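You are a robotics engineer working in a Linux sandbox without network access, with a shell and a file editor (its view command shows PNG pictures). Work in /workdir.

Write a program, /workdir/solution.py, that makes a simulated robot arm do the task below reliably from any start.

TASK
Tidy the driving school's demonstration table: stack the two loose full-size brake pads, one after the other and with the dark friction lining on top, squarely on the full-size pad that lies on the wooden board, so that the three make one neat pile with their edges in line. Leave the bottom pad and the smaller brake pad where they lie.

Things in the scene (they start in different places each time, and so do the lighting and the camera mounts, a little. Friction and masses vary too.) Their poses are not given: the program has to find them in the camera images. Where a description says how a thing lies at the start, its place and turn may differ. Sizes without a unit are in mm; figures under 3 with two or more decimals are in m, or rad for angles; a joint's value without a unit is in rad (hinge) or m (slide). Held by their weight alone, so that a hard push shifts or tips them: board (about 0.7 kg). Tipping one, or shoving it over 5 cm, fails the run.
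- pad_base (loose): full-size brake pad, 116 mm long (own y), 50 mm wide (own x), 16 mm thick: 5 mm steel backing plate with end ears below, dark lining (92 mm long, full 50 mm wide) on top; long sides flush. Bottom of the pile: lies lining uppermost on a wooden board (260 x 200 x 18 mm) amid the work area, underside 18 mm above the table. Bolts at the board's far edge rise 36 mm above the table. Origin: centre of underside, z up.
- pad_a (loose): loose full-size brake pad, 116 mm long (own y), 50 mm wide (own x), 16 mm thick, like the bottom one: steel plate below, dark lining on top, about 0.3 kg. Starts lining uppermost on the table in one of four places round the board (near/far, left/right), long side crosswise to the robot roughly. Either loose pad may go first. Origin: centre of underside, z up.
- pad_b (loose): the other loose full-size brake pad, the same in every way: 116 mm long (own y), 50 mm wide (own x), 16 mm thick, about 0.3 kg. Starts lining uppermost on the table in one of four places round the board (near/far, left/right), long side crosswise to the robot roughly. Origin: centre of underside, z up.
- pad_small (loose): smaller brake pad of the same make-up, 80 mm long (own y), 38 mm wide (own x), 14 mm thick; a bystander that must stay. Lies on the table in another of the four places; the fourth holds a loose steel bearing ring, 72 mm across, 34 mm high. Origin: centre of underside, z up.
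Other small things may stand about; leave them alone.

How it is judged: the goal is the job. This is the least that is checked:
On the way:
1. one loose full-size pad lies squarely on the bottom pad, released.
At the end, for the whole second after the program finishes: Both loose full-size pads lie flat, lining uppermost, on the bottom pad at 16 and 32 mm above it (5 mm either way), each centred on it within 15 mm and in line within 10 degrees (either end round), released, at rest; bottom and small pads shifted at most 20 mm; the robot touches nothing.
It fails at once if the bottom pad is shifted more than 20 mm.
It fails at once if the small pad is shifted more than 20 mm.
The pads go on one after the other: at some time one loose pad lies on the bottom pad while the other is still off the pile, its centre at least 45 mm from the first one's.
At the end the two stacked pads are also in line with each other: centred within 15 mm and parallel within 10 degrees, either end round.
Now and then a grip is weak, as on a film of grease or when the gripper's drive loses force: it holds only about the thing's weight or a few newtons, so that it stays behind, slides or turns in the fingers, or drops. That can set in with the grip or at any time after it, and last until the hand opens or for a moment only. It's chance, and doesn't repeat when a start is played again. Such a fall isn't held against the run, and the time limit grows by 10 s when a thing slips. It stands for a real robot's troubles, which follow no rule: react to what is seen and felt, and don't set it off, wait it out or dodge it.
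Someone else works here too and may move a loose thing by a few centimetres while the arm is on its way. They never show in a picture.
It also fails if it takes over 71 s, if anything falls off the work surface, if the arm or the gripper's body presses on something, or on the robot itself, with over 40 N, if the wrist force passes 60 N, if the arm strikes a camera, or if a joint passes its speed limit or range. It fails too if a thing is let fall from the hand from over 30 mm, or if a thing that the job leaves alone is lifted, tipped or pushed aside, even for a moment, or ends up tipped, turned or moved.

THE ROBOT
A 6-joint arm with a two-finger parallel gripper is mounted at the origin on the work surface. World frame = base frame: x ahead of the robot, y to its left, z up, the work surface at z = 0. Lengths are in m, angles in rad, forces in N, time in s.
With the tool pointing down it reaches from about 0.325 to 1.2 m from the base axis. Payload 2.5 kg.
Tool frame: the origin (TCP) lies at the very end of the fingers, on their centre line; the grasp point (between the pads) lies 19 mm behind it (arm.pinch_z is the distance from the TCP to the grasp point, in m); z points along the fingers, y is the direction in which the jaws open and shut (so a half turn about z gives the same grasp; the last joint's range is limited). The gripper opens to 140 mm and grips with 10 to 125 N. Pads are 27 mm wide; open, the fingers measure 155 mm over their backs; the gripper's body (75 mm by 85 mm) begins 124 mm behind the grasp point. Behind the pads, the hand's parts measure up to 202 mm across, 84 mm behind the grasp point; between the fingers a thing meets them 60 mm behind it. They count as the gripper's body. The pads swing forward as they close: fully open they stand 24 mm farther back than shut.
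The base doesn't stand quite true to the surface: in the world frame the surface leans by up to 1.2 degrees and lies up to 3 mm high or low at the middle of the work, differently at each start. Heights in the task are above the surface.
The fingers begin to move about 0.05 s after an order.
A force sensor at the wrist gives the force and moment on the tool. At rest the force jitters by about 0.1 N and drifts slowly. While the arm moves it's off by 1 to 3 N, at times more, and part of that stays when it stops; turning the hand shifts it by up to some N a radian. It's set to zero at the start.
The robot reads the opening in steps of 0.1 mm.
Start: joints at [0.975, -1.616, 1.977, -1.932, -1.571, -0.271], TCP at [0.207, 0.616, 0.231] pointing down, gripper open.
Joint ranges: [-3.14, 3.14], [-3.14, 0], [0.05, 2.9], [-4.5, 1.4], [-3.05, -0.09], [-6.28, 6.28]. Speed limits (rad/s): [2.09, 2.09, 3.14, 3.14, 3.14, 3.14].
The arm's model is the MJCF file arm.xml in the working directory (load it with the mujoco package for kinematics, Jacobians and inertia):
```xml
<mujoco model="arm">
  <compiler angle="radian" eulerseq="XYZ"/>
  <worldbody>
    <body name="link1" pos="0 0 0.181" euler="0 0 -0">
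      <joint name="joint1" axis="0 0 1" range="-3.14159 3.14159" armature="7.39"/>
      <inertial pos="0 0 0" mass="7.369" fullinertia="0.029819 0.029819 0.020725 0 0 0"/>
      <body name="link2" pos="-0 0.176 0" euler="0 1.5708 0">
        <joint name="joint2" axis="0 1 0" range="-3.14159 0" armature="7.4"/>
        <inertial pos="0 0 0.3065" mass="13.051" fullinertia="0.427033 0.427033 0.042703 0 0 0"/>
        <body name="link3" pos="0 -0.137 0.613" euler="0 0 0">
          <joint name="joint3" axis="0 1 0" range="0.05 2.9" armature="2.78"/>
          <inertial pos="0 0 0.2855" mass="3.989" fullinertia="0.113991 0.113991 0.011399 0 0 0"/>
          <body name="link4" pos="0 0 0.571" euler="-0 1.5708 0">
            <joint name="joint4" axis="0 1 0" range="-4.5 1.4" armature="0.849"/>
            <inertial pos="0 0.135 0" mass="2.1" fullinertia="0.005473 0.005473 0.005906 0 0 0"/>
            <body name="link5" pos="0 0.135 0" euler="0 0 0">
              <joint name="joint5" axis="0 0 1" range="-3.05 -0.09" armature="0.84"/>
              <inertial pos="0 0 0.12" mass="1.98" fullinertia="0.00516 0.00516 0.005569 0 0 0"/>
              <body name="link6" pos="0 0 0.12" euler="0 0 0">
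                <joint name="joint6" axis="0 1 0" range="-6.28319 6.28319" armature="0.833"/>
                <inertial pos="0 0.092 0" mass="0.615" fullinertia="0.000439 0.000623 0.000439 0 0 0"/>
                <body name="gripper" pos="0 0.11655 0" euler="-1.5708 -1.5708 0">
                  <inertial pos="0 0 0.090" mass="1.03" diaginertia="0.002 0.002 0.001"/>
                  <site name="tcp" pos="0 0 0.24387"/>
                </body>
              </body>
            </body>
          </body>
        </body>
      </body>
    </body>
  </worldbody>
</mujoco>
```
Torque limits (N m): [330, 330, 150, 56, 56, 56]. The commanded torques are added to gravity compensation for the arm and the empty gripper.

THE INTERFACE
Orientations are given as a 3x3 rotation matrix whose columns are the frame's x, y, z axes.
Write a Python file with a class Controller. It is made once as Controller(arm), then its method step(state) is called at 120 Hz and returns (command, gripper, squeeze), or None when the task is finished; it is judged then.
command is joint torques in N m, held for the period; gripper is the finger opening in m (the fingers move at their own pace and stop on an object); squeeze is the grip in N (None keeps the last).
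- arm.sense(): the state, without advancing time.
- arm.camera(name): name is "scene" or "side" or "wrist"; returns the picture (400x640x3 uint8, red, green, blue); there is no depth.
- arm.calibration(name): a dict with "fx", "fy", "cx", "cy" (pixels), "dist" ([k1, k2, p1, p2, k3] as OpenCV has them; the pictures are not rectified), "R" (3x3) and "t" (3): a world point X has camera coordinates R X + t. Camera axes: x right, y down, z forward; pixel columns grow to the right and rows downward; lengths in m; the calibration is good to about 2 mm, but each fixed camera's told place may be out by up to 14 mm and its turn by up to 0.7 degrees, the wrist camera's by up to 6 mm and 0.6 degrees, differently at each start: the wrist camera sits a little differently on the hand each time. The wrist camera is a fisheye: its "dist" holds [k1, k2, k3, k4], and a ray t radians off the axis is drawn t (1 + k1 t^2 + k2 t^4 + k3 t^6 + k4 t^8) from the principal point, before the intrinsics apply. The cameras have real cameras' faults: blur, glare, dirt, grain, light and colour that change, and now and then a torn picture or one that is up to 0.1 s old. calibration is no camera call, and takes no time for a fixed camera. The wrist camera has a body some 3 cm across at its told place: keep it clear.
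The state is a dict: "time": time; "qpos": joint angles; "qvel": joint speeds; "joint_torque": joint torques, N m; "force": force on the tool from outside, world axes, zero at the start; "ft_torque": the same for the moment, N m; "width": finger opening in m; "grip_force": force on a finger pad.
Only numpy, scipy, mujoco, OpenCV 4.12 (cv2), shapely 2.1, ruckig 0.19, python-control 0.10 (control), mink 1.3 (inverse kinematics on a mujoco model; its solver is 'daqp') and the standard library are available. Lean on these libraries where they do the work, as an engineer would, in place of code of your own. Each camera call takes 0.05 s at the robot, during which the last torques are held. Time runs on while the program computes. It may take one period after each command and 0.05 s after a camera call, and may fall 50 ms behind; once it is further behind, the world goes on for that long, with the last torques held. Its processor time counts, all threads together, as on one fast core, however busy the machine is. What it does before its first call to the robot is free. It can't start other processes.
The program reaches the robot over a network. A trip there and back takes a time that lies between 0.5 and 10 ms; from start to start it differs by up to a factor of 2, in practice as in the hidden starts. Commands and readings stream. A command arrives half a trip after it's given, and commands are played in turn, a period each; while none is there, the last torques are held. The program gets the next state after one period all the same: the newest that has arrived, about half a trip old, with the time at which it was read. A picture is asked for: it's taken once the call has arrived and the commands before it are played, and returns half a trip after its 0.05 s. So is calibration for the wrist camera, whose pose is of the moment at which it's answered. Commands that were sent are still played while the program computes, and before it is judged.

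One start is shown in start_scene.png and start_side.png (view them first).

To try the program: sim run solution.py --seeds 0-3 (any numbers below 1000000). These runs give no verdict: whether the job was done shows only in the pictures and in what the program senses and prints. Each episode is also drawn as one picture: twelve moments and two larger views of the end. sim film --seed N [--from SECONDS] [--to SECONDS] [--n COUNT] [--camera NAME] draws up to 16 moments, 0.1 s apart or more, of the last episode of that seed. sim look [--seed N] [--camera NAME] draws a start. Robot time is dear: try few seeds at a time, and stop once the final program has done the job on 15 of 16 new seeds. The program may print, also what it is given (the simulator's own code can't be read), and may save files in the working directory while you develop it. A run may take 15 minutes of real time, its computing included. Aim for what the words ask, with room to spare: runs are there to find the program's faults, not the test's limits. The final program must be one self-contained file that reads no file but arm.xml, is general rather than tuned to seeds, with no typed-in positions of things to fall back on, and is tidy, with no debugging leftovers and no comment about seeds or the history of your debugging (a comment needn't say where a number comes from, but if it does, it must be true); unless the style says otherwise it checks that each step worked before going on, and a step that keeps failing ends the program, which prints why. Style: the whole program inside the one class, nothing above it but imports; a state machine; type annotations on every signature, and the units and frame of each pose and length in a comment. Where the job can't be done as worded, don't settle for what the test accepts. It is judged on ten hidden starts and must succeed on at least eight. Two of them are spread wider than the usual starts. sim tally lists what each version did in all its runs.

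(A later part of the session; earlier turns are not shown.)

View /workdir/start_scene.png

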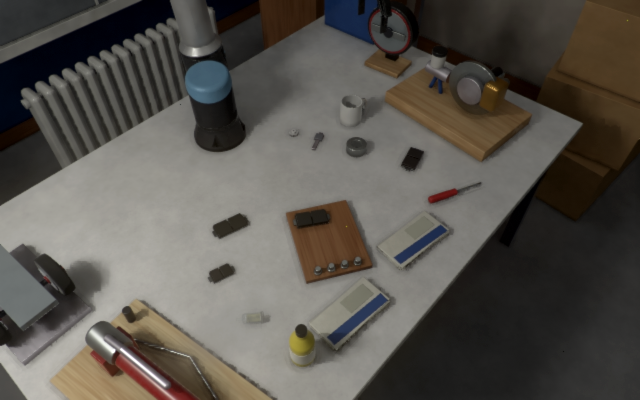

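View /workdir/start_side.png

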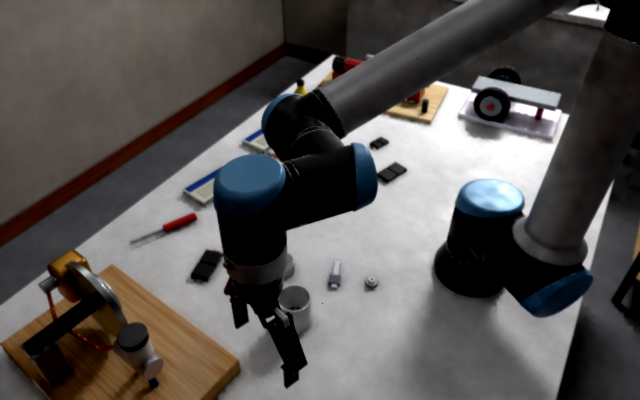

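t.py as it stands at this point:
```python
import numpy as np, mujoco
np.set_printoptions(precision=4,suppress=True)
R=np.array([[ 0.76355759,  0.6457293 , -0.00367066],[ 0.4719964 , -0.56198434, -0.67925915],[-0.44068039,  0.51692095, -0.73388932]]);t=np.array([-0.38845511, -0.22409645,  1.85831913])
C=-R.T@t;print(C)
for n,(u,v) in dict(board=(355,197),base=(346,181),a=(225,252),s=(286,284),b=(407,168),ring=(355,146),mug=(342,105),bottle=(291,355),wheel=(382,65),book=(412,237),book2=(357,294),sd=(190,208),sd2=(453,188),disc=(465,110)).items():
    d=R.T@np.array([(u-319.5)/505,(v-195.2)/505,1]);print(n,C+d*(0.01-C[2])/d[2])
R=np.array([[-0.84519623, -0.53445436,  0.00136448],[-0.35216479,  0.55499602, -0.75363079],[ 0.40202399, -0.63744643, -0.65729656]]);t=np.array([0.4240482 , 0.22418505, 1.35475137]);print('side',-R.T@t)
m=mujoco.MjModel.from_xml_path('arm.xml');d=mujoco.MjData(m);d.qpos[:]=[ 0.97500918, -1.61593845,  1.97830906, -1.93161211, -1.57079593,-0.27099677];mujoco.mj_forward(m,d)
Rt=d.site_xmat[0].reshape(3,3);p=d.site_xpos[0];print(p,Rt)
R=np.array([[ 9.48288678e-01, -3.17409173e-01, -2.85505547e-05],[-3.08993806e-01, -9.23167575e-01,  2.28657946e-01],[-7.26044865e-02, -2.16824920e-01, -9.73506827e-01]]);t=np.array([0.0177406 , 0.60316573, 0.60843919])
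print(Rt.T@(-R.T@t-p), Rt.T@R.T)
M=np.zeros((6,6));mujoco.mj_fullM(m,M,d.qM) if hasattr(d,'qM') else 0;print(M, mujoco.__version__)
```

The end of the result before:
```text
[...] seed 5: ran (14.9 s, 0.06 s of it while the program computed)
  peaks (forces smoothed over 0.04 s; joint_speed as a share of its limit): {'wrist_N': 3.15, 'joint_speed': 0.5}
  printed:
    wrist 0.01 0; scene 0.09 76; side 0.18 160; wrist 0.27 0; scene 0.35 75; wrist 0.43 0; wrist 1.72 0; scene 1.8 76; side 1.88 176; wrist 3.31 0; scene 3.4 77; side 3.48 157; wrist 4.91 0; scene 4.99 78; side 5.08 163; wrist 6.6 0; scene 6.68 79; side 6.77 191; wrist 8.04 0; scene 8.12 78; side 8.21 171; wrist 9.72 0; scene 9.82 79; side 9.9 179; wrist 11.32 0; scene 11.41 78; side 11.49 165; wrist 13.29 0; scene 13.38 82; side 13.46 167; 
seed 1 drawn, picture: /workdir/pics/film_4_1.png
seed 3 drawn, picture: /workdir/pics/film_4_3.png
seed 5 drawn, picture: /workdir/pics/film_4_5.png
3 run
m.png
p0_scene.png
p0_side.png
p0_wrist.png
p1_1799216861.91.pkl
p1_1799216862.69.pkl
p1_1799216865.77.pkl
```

```bash
cd /workdir; mkdir -p looks; for s in $(seq 0 23); do for c in scene side wrist; do p=$(sim look --seed $s --camera $c | cut -d' ' -f2); cp $p looks/${c}_$s.png; done; done; python -c "
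import cv2,numpy as np
for s in range(24): print(s,[round(cv2.imread(f'looks/{c}_{s}.png').mean()) for c in ('scene','side','wrist')])
for c in ('scene','side'):
  I=[cv2.resize(cv2.imread(f'looks/{c}_{s}.png'),(400,250),interpolation=cv2.INTER_AREA) for s in range(24)]
  cv2.imwrite(f'data/all_{c}.png',np.vstack([np.hstack(I[i:i+4]) for i in range(0,24,4)]))
import pickle,glob
for k,f in enumerate(sorted(glob.glob('data/p1_*.pkl'))):
  S,L=pickle.load(open(f,'rb')); I=[s['im'][:,:,::-1] for s in S[6:]]
  cv2.imwrite(f'data/p1m_{k}.png',np.vstack([np.hstack(I[i:i+3]) for i in (3,6,9,15,21)]))
"
```

View /workdir/data/all_scene.png

View /workdir/data/all_side.png

View /workdir/data/p1m_1.png

```text
0 [101, 106, 103]
1 [75, 102, 0]
2 [87, 87, 78]
3 [96, 53, 16]
4 [83, 63, 118]
5 [76, 169, 0]
6 [100, 62, 130]
7 [58, 129, 26]
8 [115, 97, 60]
9 [101, 94, 82]
10 [80, 49, 138]
11 [70, 103, 133]
12 [101, 73, 0]
13 [97, 50, 93]
14 [82, 132, 56]
15 [62, 78, 141]
16 [69, 113, 97]
17 [102, 92, 2]
18 [66, 164, 0]
19 [96, 93, 0]
20 [55, 56, 0]
21 [62, 99, 0]
22 [90, 106, 0]
23 [63, 114, 183]
```

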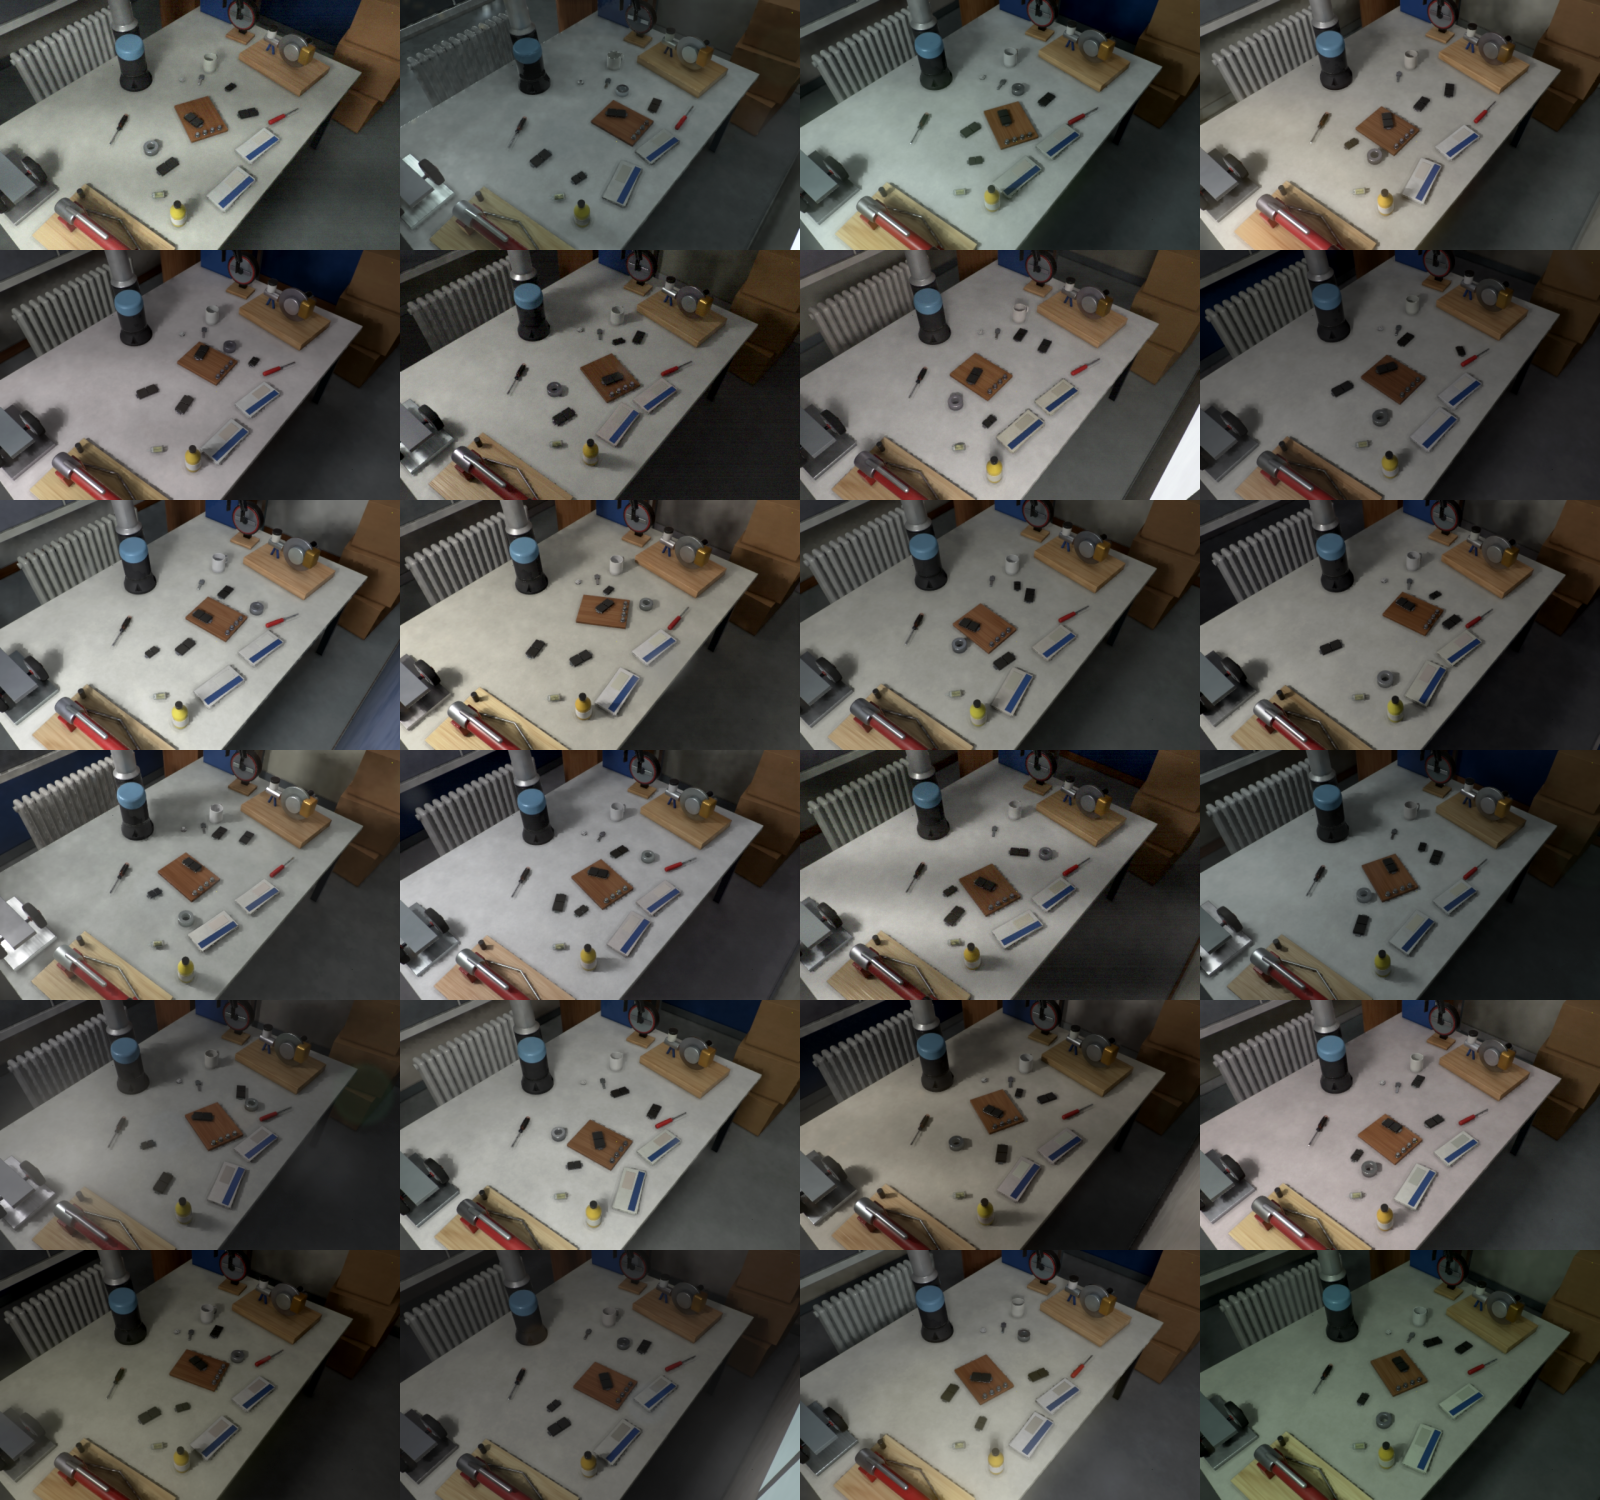

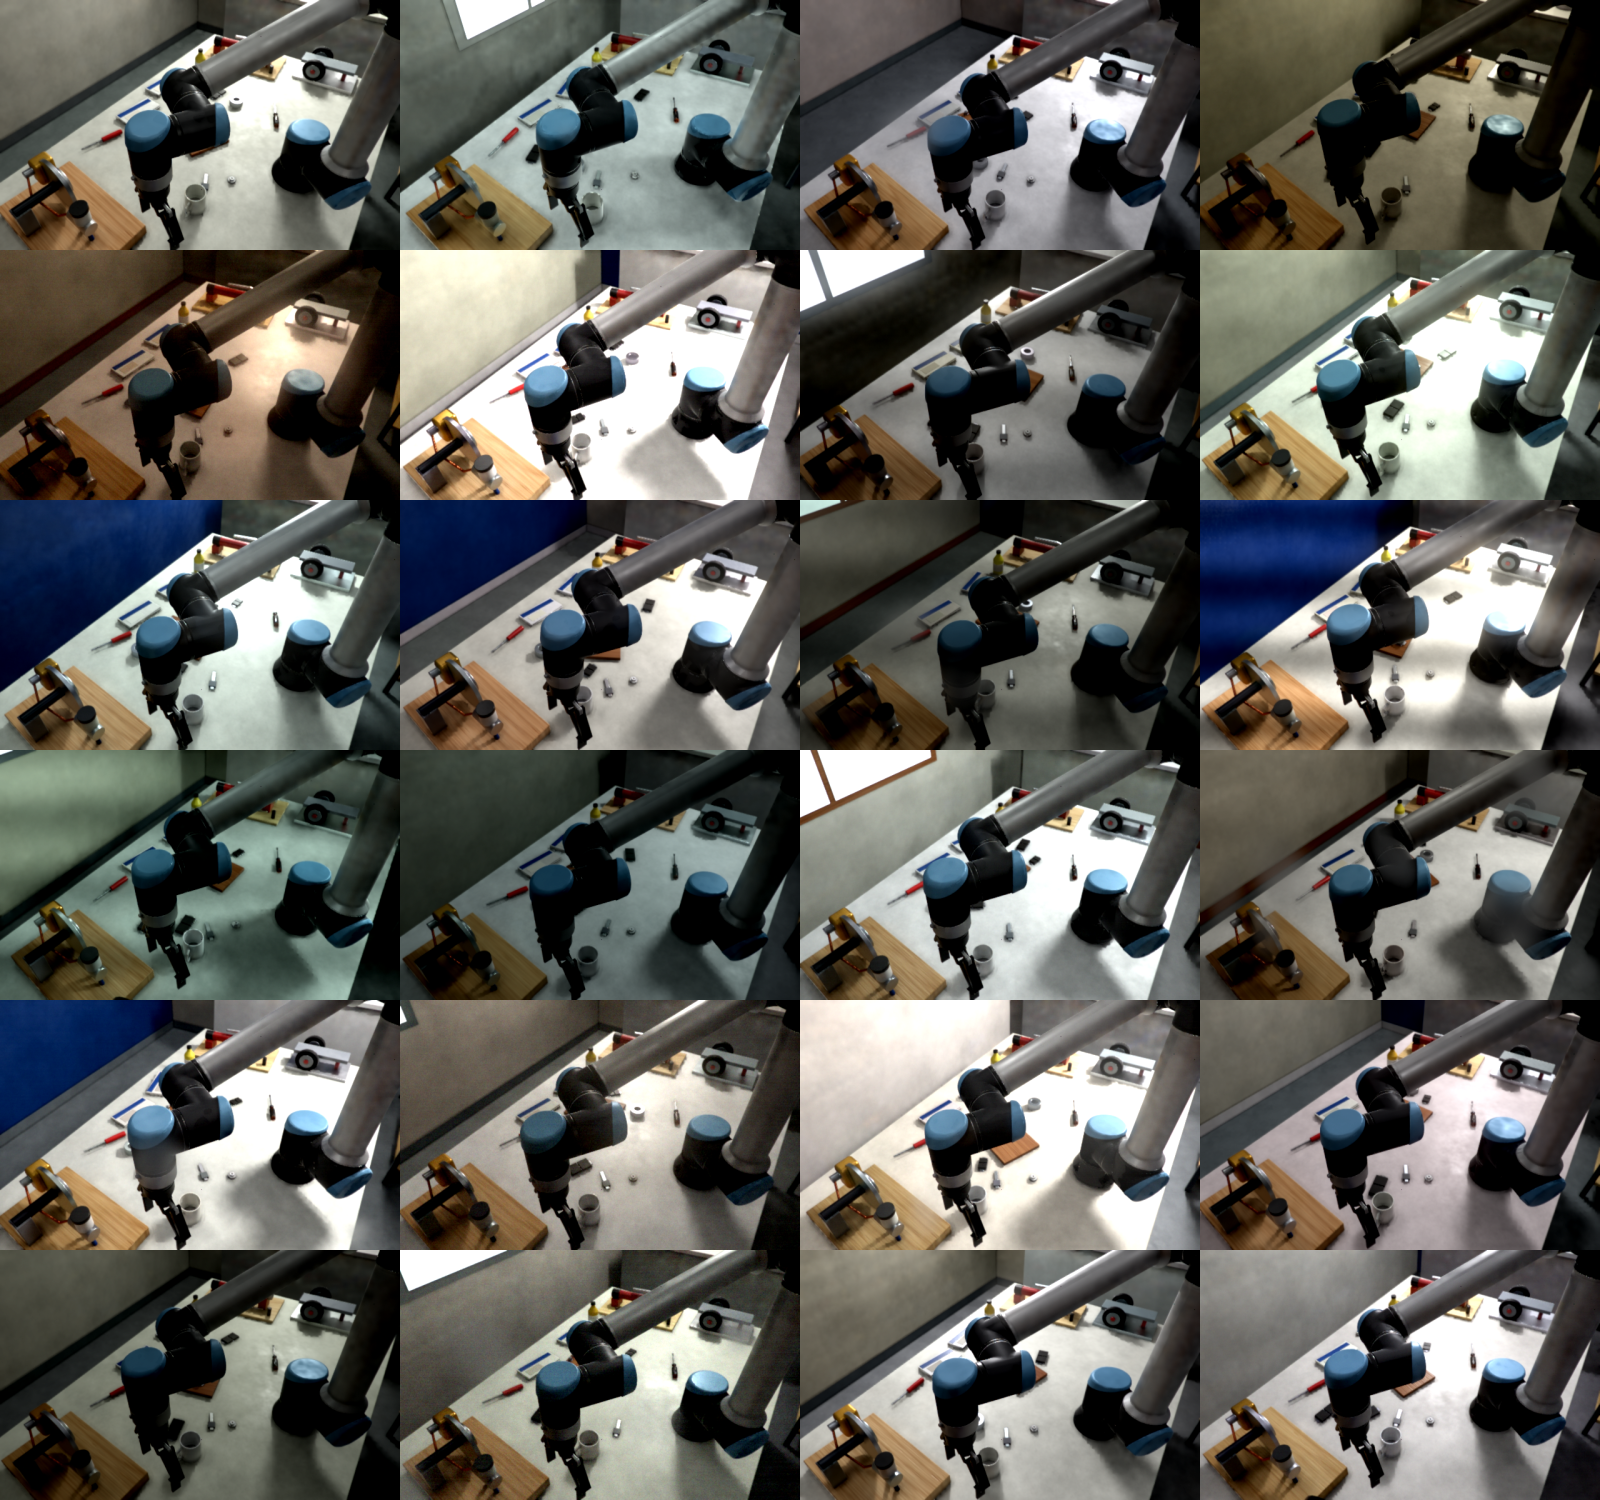

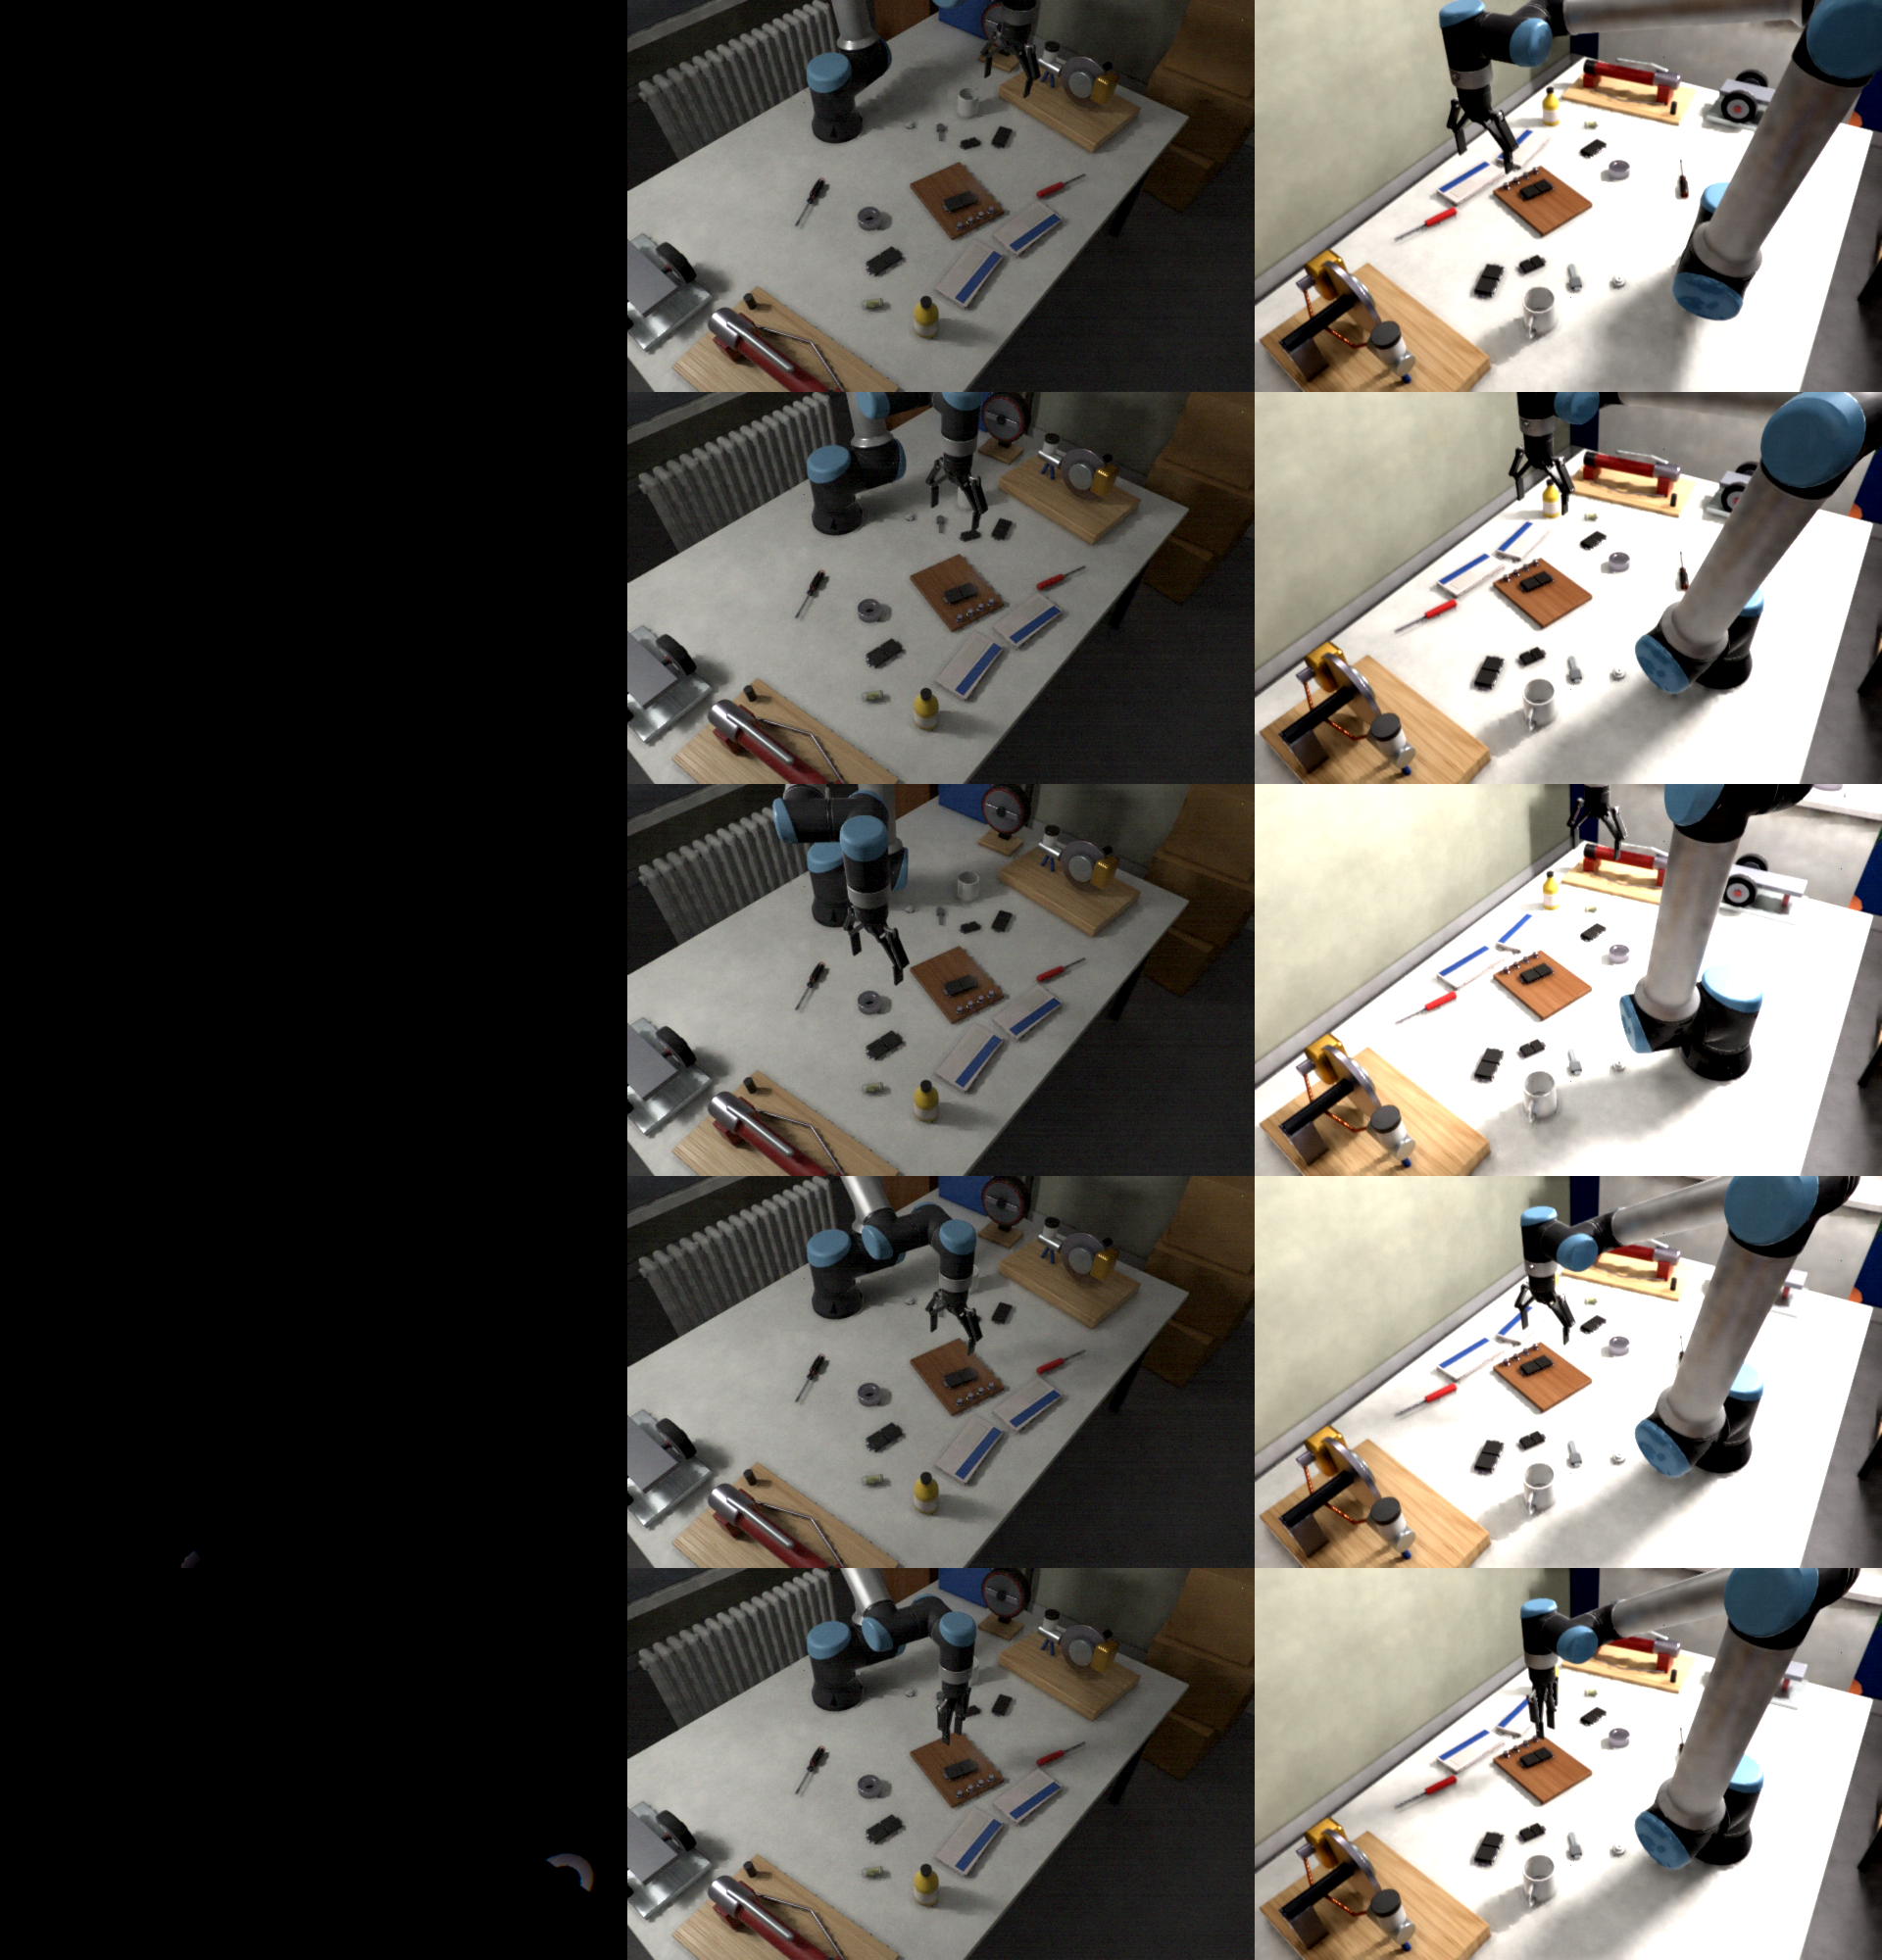

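```bash
cd /workdir; cat > t.py <<'E'
import pickle,glob,numpy as np,cv2
np.set_printoptions(precision=3,suppress=True,linewidth=150)
rows=[]
for k,f in enumerate(sorted(glob.glob('data/p1_*.pkl'))):
  S,L=pickle.load(open(f,'rb')); g=lambda n:np.array([l[n] for l in L])
  e=g('e');print(f,np.abs(e).max(0)*1e3, 'rest', np.abs(e[np.abs(g('vd')).max(1)==0]).mean(0)*1e3)
  v=g('qvel');r=g('tau')-g('ff')
  for j in range(6):
    m=np.abs(v[:,j])>0.03
    if m.sum()>20: print(j,np.linalg.lstsq(np.c_[np.sign(v[m,j]),v[m,j],np.ones(m.sum()),g('ff')[m,j]],r[m,j],rcond=None)[0])
  print([ (np.round(l['force'],1),np.round(l['ft_torque'],2)) for l in L[::200]])
  print([round(l['width'],4) for l in L if l['width']<0.139][:100:6])
  sc=[s for s in S if s['cam']=='scene']
  for s in (sc[-2],sc[-3],sc[-1]):
    im=s['im'][:,:,::-1][95:255,270:430].astype(float); im=np.clip((im/np.percentile(im,98))**0.6*255,0,255)
    rows.append(cv2.resize(im.astype('uint8'),None,fx=4,fy=4,interpolation=cv2.INTER_CUBIC))
cv2.imwrite('data/m.png',np.vstack([np.hstack(rows[i:i+3]) for i in (0,3,6)]))
E
python t.py; python -c "import matplotlib"
```

View /workdir/data/m.png

```text
data/p1_1799216861.91.pkl [0.946 1.001 0.813 1.297 0.881 0.867] rest [0.054 0.125 0.051 0.081 0.084 0.159]
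0 [ 0.608  3.621  0.017 -0.002]
1 [ 0.164  3.085 -0.045 -0.009]
2 [-0.37   2.804  0.078 -0.012]
3 [-0.021  0.603 -0.003 -0.028]
5 [ 0.052  0.463  0.003 -0.011]
[(array([0., 0., 0.]), array([-0.01,  0.  ,  0.01])), (array([-3.2,  1.5,  0.7]), array([0.24, 0.33, 0.01])), (array([0. , 1.8, 0.5]), array([ 0.23,  0.01, -0.  ])), (array([ 0.6, -0.7,  0. ]), array([-0.02,  0.01,  0.01])), (array([-0.7, -0. , -1.3]), array([ 0.  ,  0.01, -0.  ])), (array([-0.8,  0.1, -0.2]), array([-0.02, -0.  , -0.  ])), (array([-0.5,  0.2, -0.1]), array([-0.  ,  0.  ,  0.01])), (array([ 0.2, -1.8, -0.5]), array([-0.04,  0.01, -0.  ]))]
[0.1377, 0.126, 0.1135, 0.101, 0.0885, 0.076, 0.0635, 0.0517, 0.05, 0.05, 0.05, 0.05, 0.05, 0.05, 0.05, 0.05, 0.05]
data/p1_1799216862.69.pkl [1.235 1.504 1.191 1.928 1.209 0.851] rest [0.052 0.14  0.059 0.102 0.085 0.151]
0 [ 0.617  3.601  0.012 -0.002]
1 [ 0.059  3.471 -0.042 -0.009]
2 [-0.457  3.083  0.108 -0.012]
3 [-0.022  0.607 -0.003 -0.03 ]
5 [ 0.054  0.461  0.004 -0.011]
[(array([0., 0., 0.]), array([-0.01, -0.01, -0.  ])), (array([-3.1,  1.6,  0.5]), array([0.23, 0.38, 0.  ])), (array([-0.1,  1.3, -0.1]), array([ 0.21,  0.07, -0.01])), (array([ 0.2, -0.1,  1.8]), array([-0.03,  0.05, -0.01])), (array([-0.6, -1.2, -1.6]), array([-0.04,  0.03, -0.  ])), (array([-0.8, -0.6,  0.2]), array([-0.05,  0.06,  0.01])), (array([-0.9, -0.5, -0. ]), array([-0.03,  0.05,  0.  ])), (array([ 3.5, -0.9,  0.2]), array([-0.06, -0.2 , -0.11]))]
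[0.1377, 0.126, 0.1135, 0.101, 0.0885, 0.076, 0.0635, 0.0517, 0.05, 0.05, 0.05, 0.05, 0.05, 0.05, 0.05, 0.05, 0.05]
data/p1_1799216865.77.pkl [0.802 0.899 0.854 1.294 0.873 0.846] rest [0.048 0.117 0.049 0.083 0.067 0.162]
0 [ 0.625  3.59   0.012 -0.001]
1 [ 0.294  2.647 -0.005 -0.007]
2 [-0.287  2.566  0.039 -0.009]
3 [-0.017  0.595 -0.004 -0.026]
5 [ 0.052  0.463  0.003 -0.012]
[(array([0., 0., 0.]), array([0.01, 0.01, 0.  ])), (array([-2.1,  4.3, -0. ]), array([ 0.25,  0.31, -0.01])), (array([-1.2,  2.2, -3.7]), array([ 0.25,  0.  , -0.  ])), (array([ 1.1,  2.3, -0.6]), array([-0.02, -0.02, -0.  ])), (array([ 0.7,  1. , -1.7]), array([ 0.01,  0.  , -0.02])), (array([1.2, 1.4, 0.3]), array([ 0.01,  0.  , -0.01])), (array([1.2, 1. , 0.2]), array([ 0.  , -0.02, -0.  ])), (array([-6.1, -0. ,  0.1]), array([ 0.01,  0.03, -0.02]))]
[0.1377, 0.126, 0.1135, 0.101, 0.0885, 0.076, 0.0635, 0.0517, 0.05, 0.05, 0.05, 0.05, 0.05, 0.05, 0.05, 0.05, 0.05]
```

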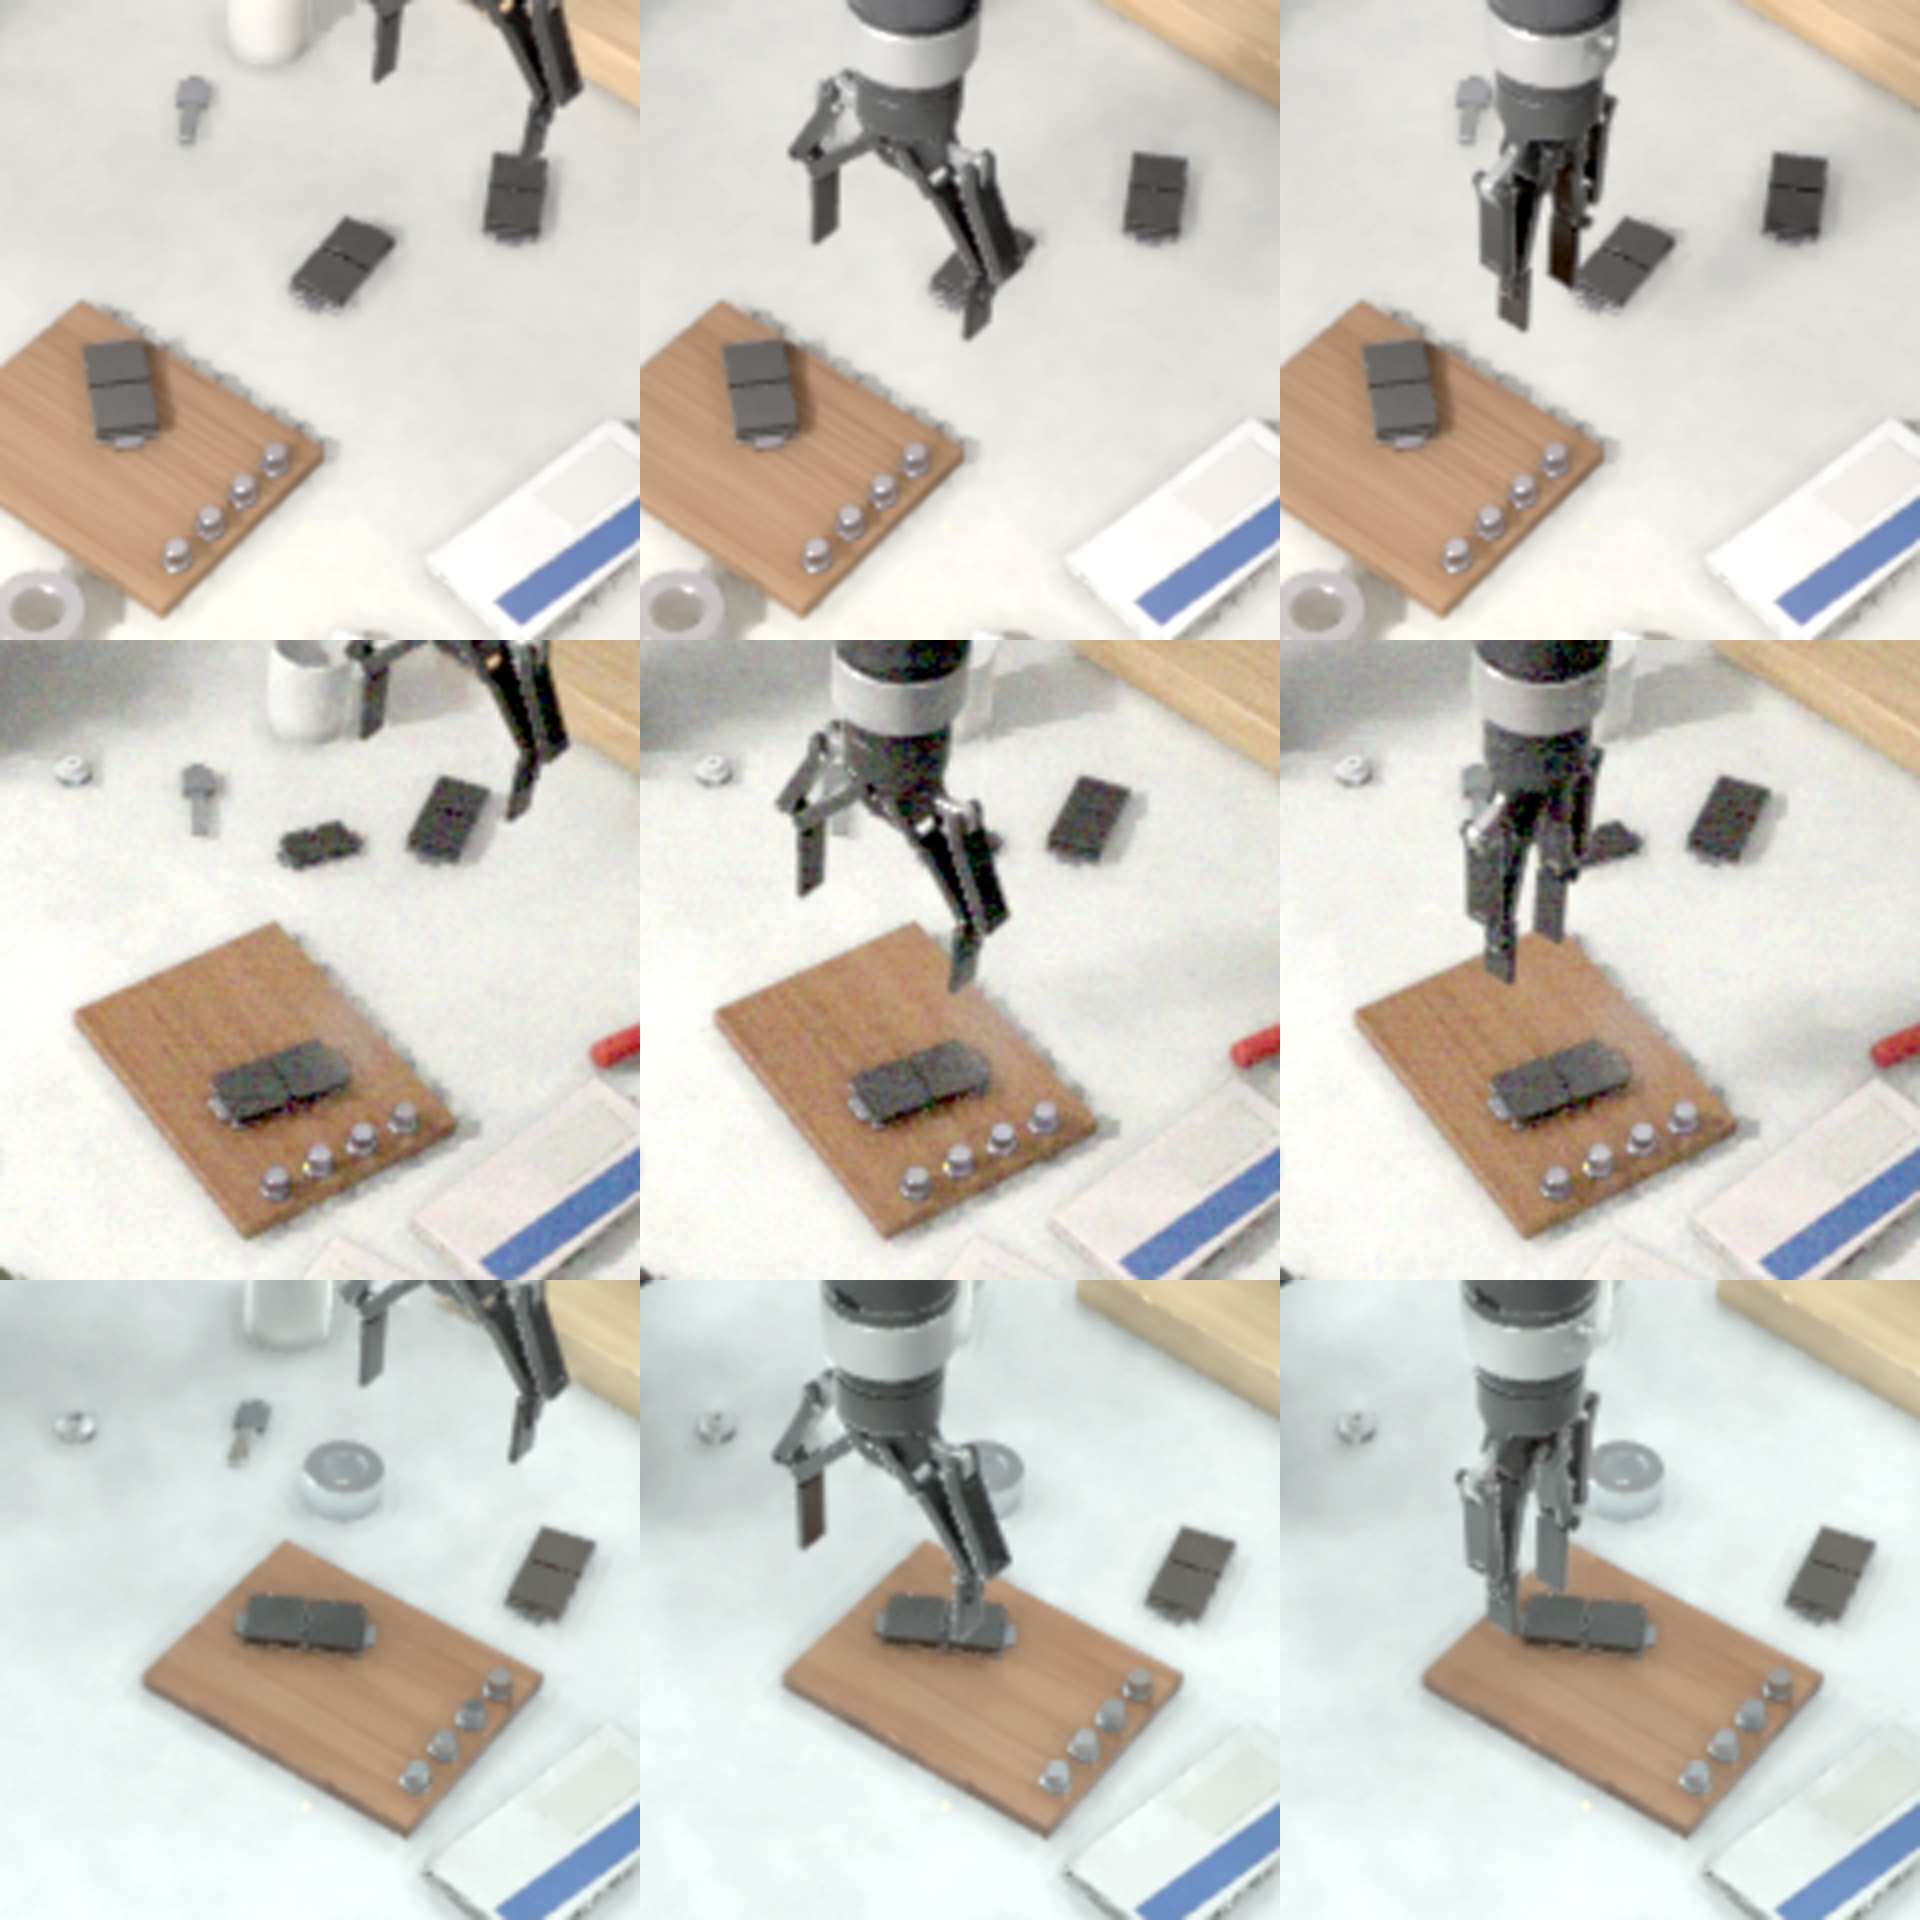

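```bash
cd /workdir; sim film --seed 3 --from 9.7 --to 11.4 --n 2 --camera wrist; for s in $(seq 24 79); do p=$(sim look --seed $s --camera scene | cut -d' ' -f2); cp $p looks/scene_$s.png; done; ls -t pics | grep film | head -2
```

```text
picture: /workdir/pics/part_0_3.png
film_4_5.png
film_4_3.png
```

View /workdir/pics/part_0_3.png

```bash
cd /workdir; cat > t.py <<'E'
import pickle,glob,numpy as np,cv2
S,L=pickle.load(open(sorted(glob.glob('data/p1_*.pkl'))[0],'rb')); c=S[1]['cal']
K=np.array([[c['fx'],0,c['cx']],[0,c['fy'],c['cy']],[0,0,1]])
r=0.004
A=np.array([[0,r,0.2],[-r,0,0.6],[0,0,1]])[[0,1,2]]
A=np.array([[0,r,0.2],[r,0,-0.6],[0,0,1]])
H=K@np.c_[c['R'][:,:2],c['t']+0.012*c['R'][:,2]]@A
I=[]
for s in range(24,72):
  im=cv2.warpPerspective(cv2.imread(f'looks/scene_{s}.png'),H,(300,180),flags=cv2.INTER_LINEAR|cv2.WARP_INVERSE_MAP).astype(float)
  I.append(np.clip(im/np.median(im,axis=(0,1))*190,0,255).astype('uint8'))
cv2.imwrite('data/m.png',np.vstack([np.hstack(I[i:i+6]) for i in range(0,48,6)]))
E
python t.py
```

View /workdir/data/m.png

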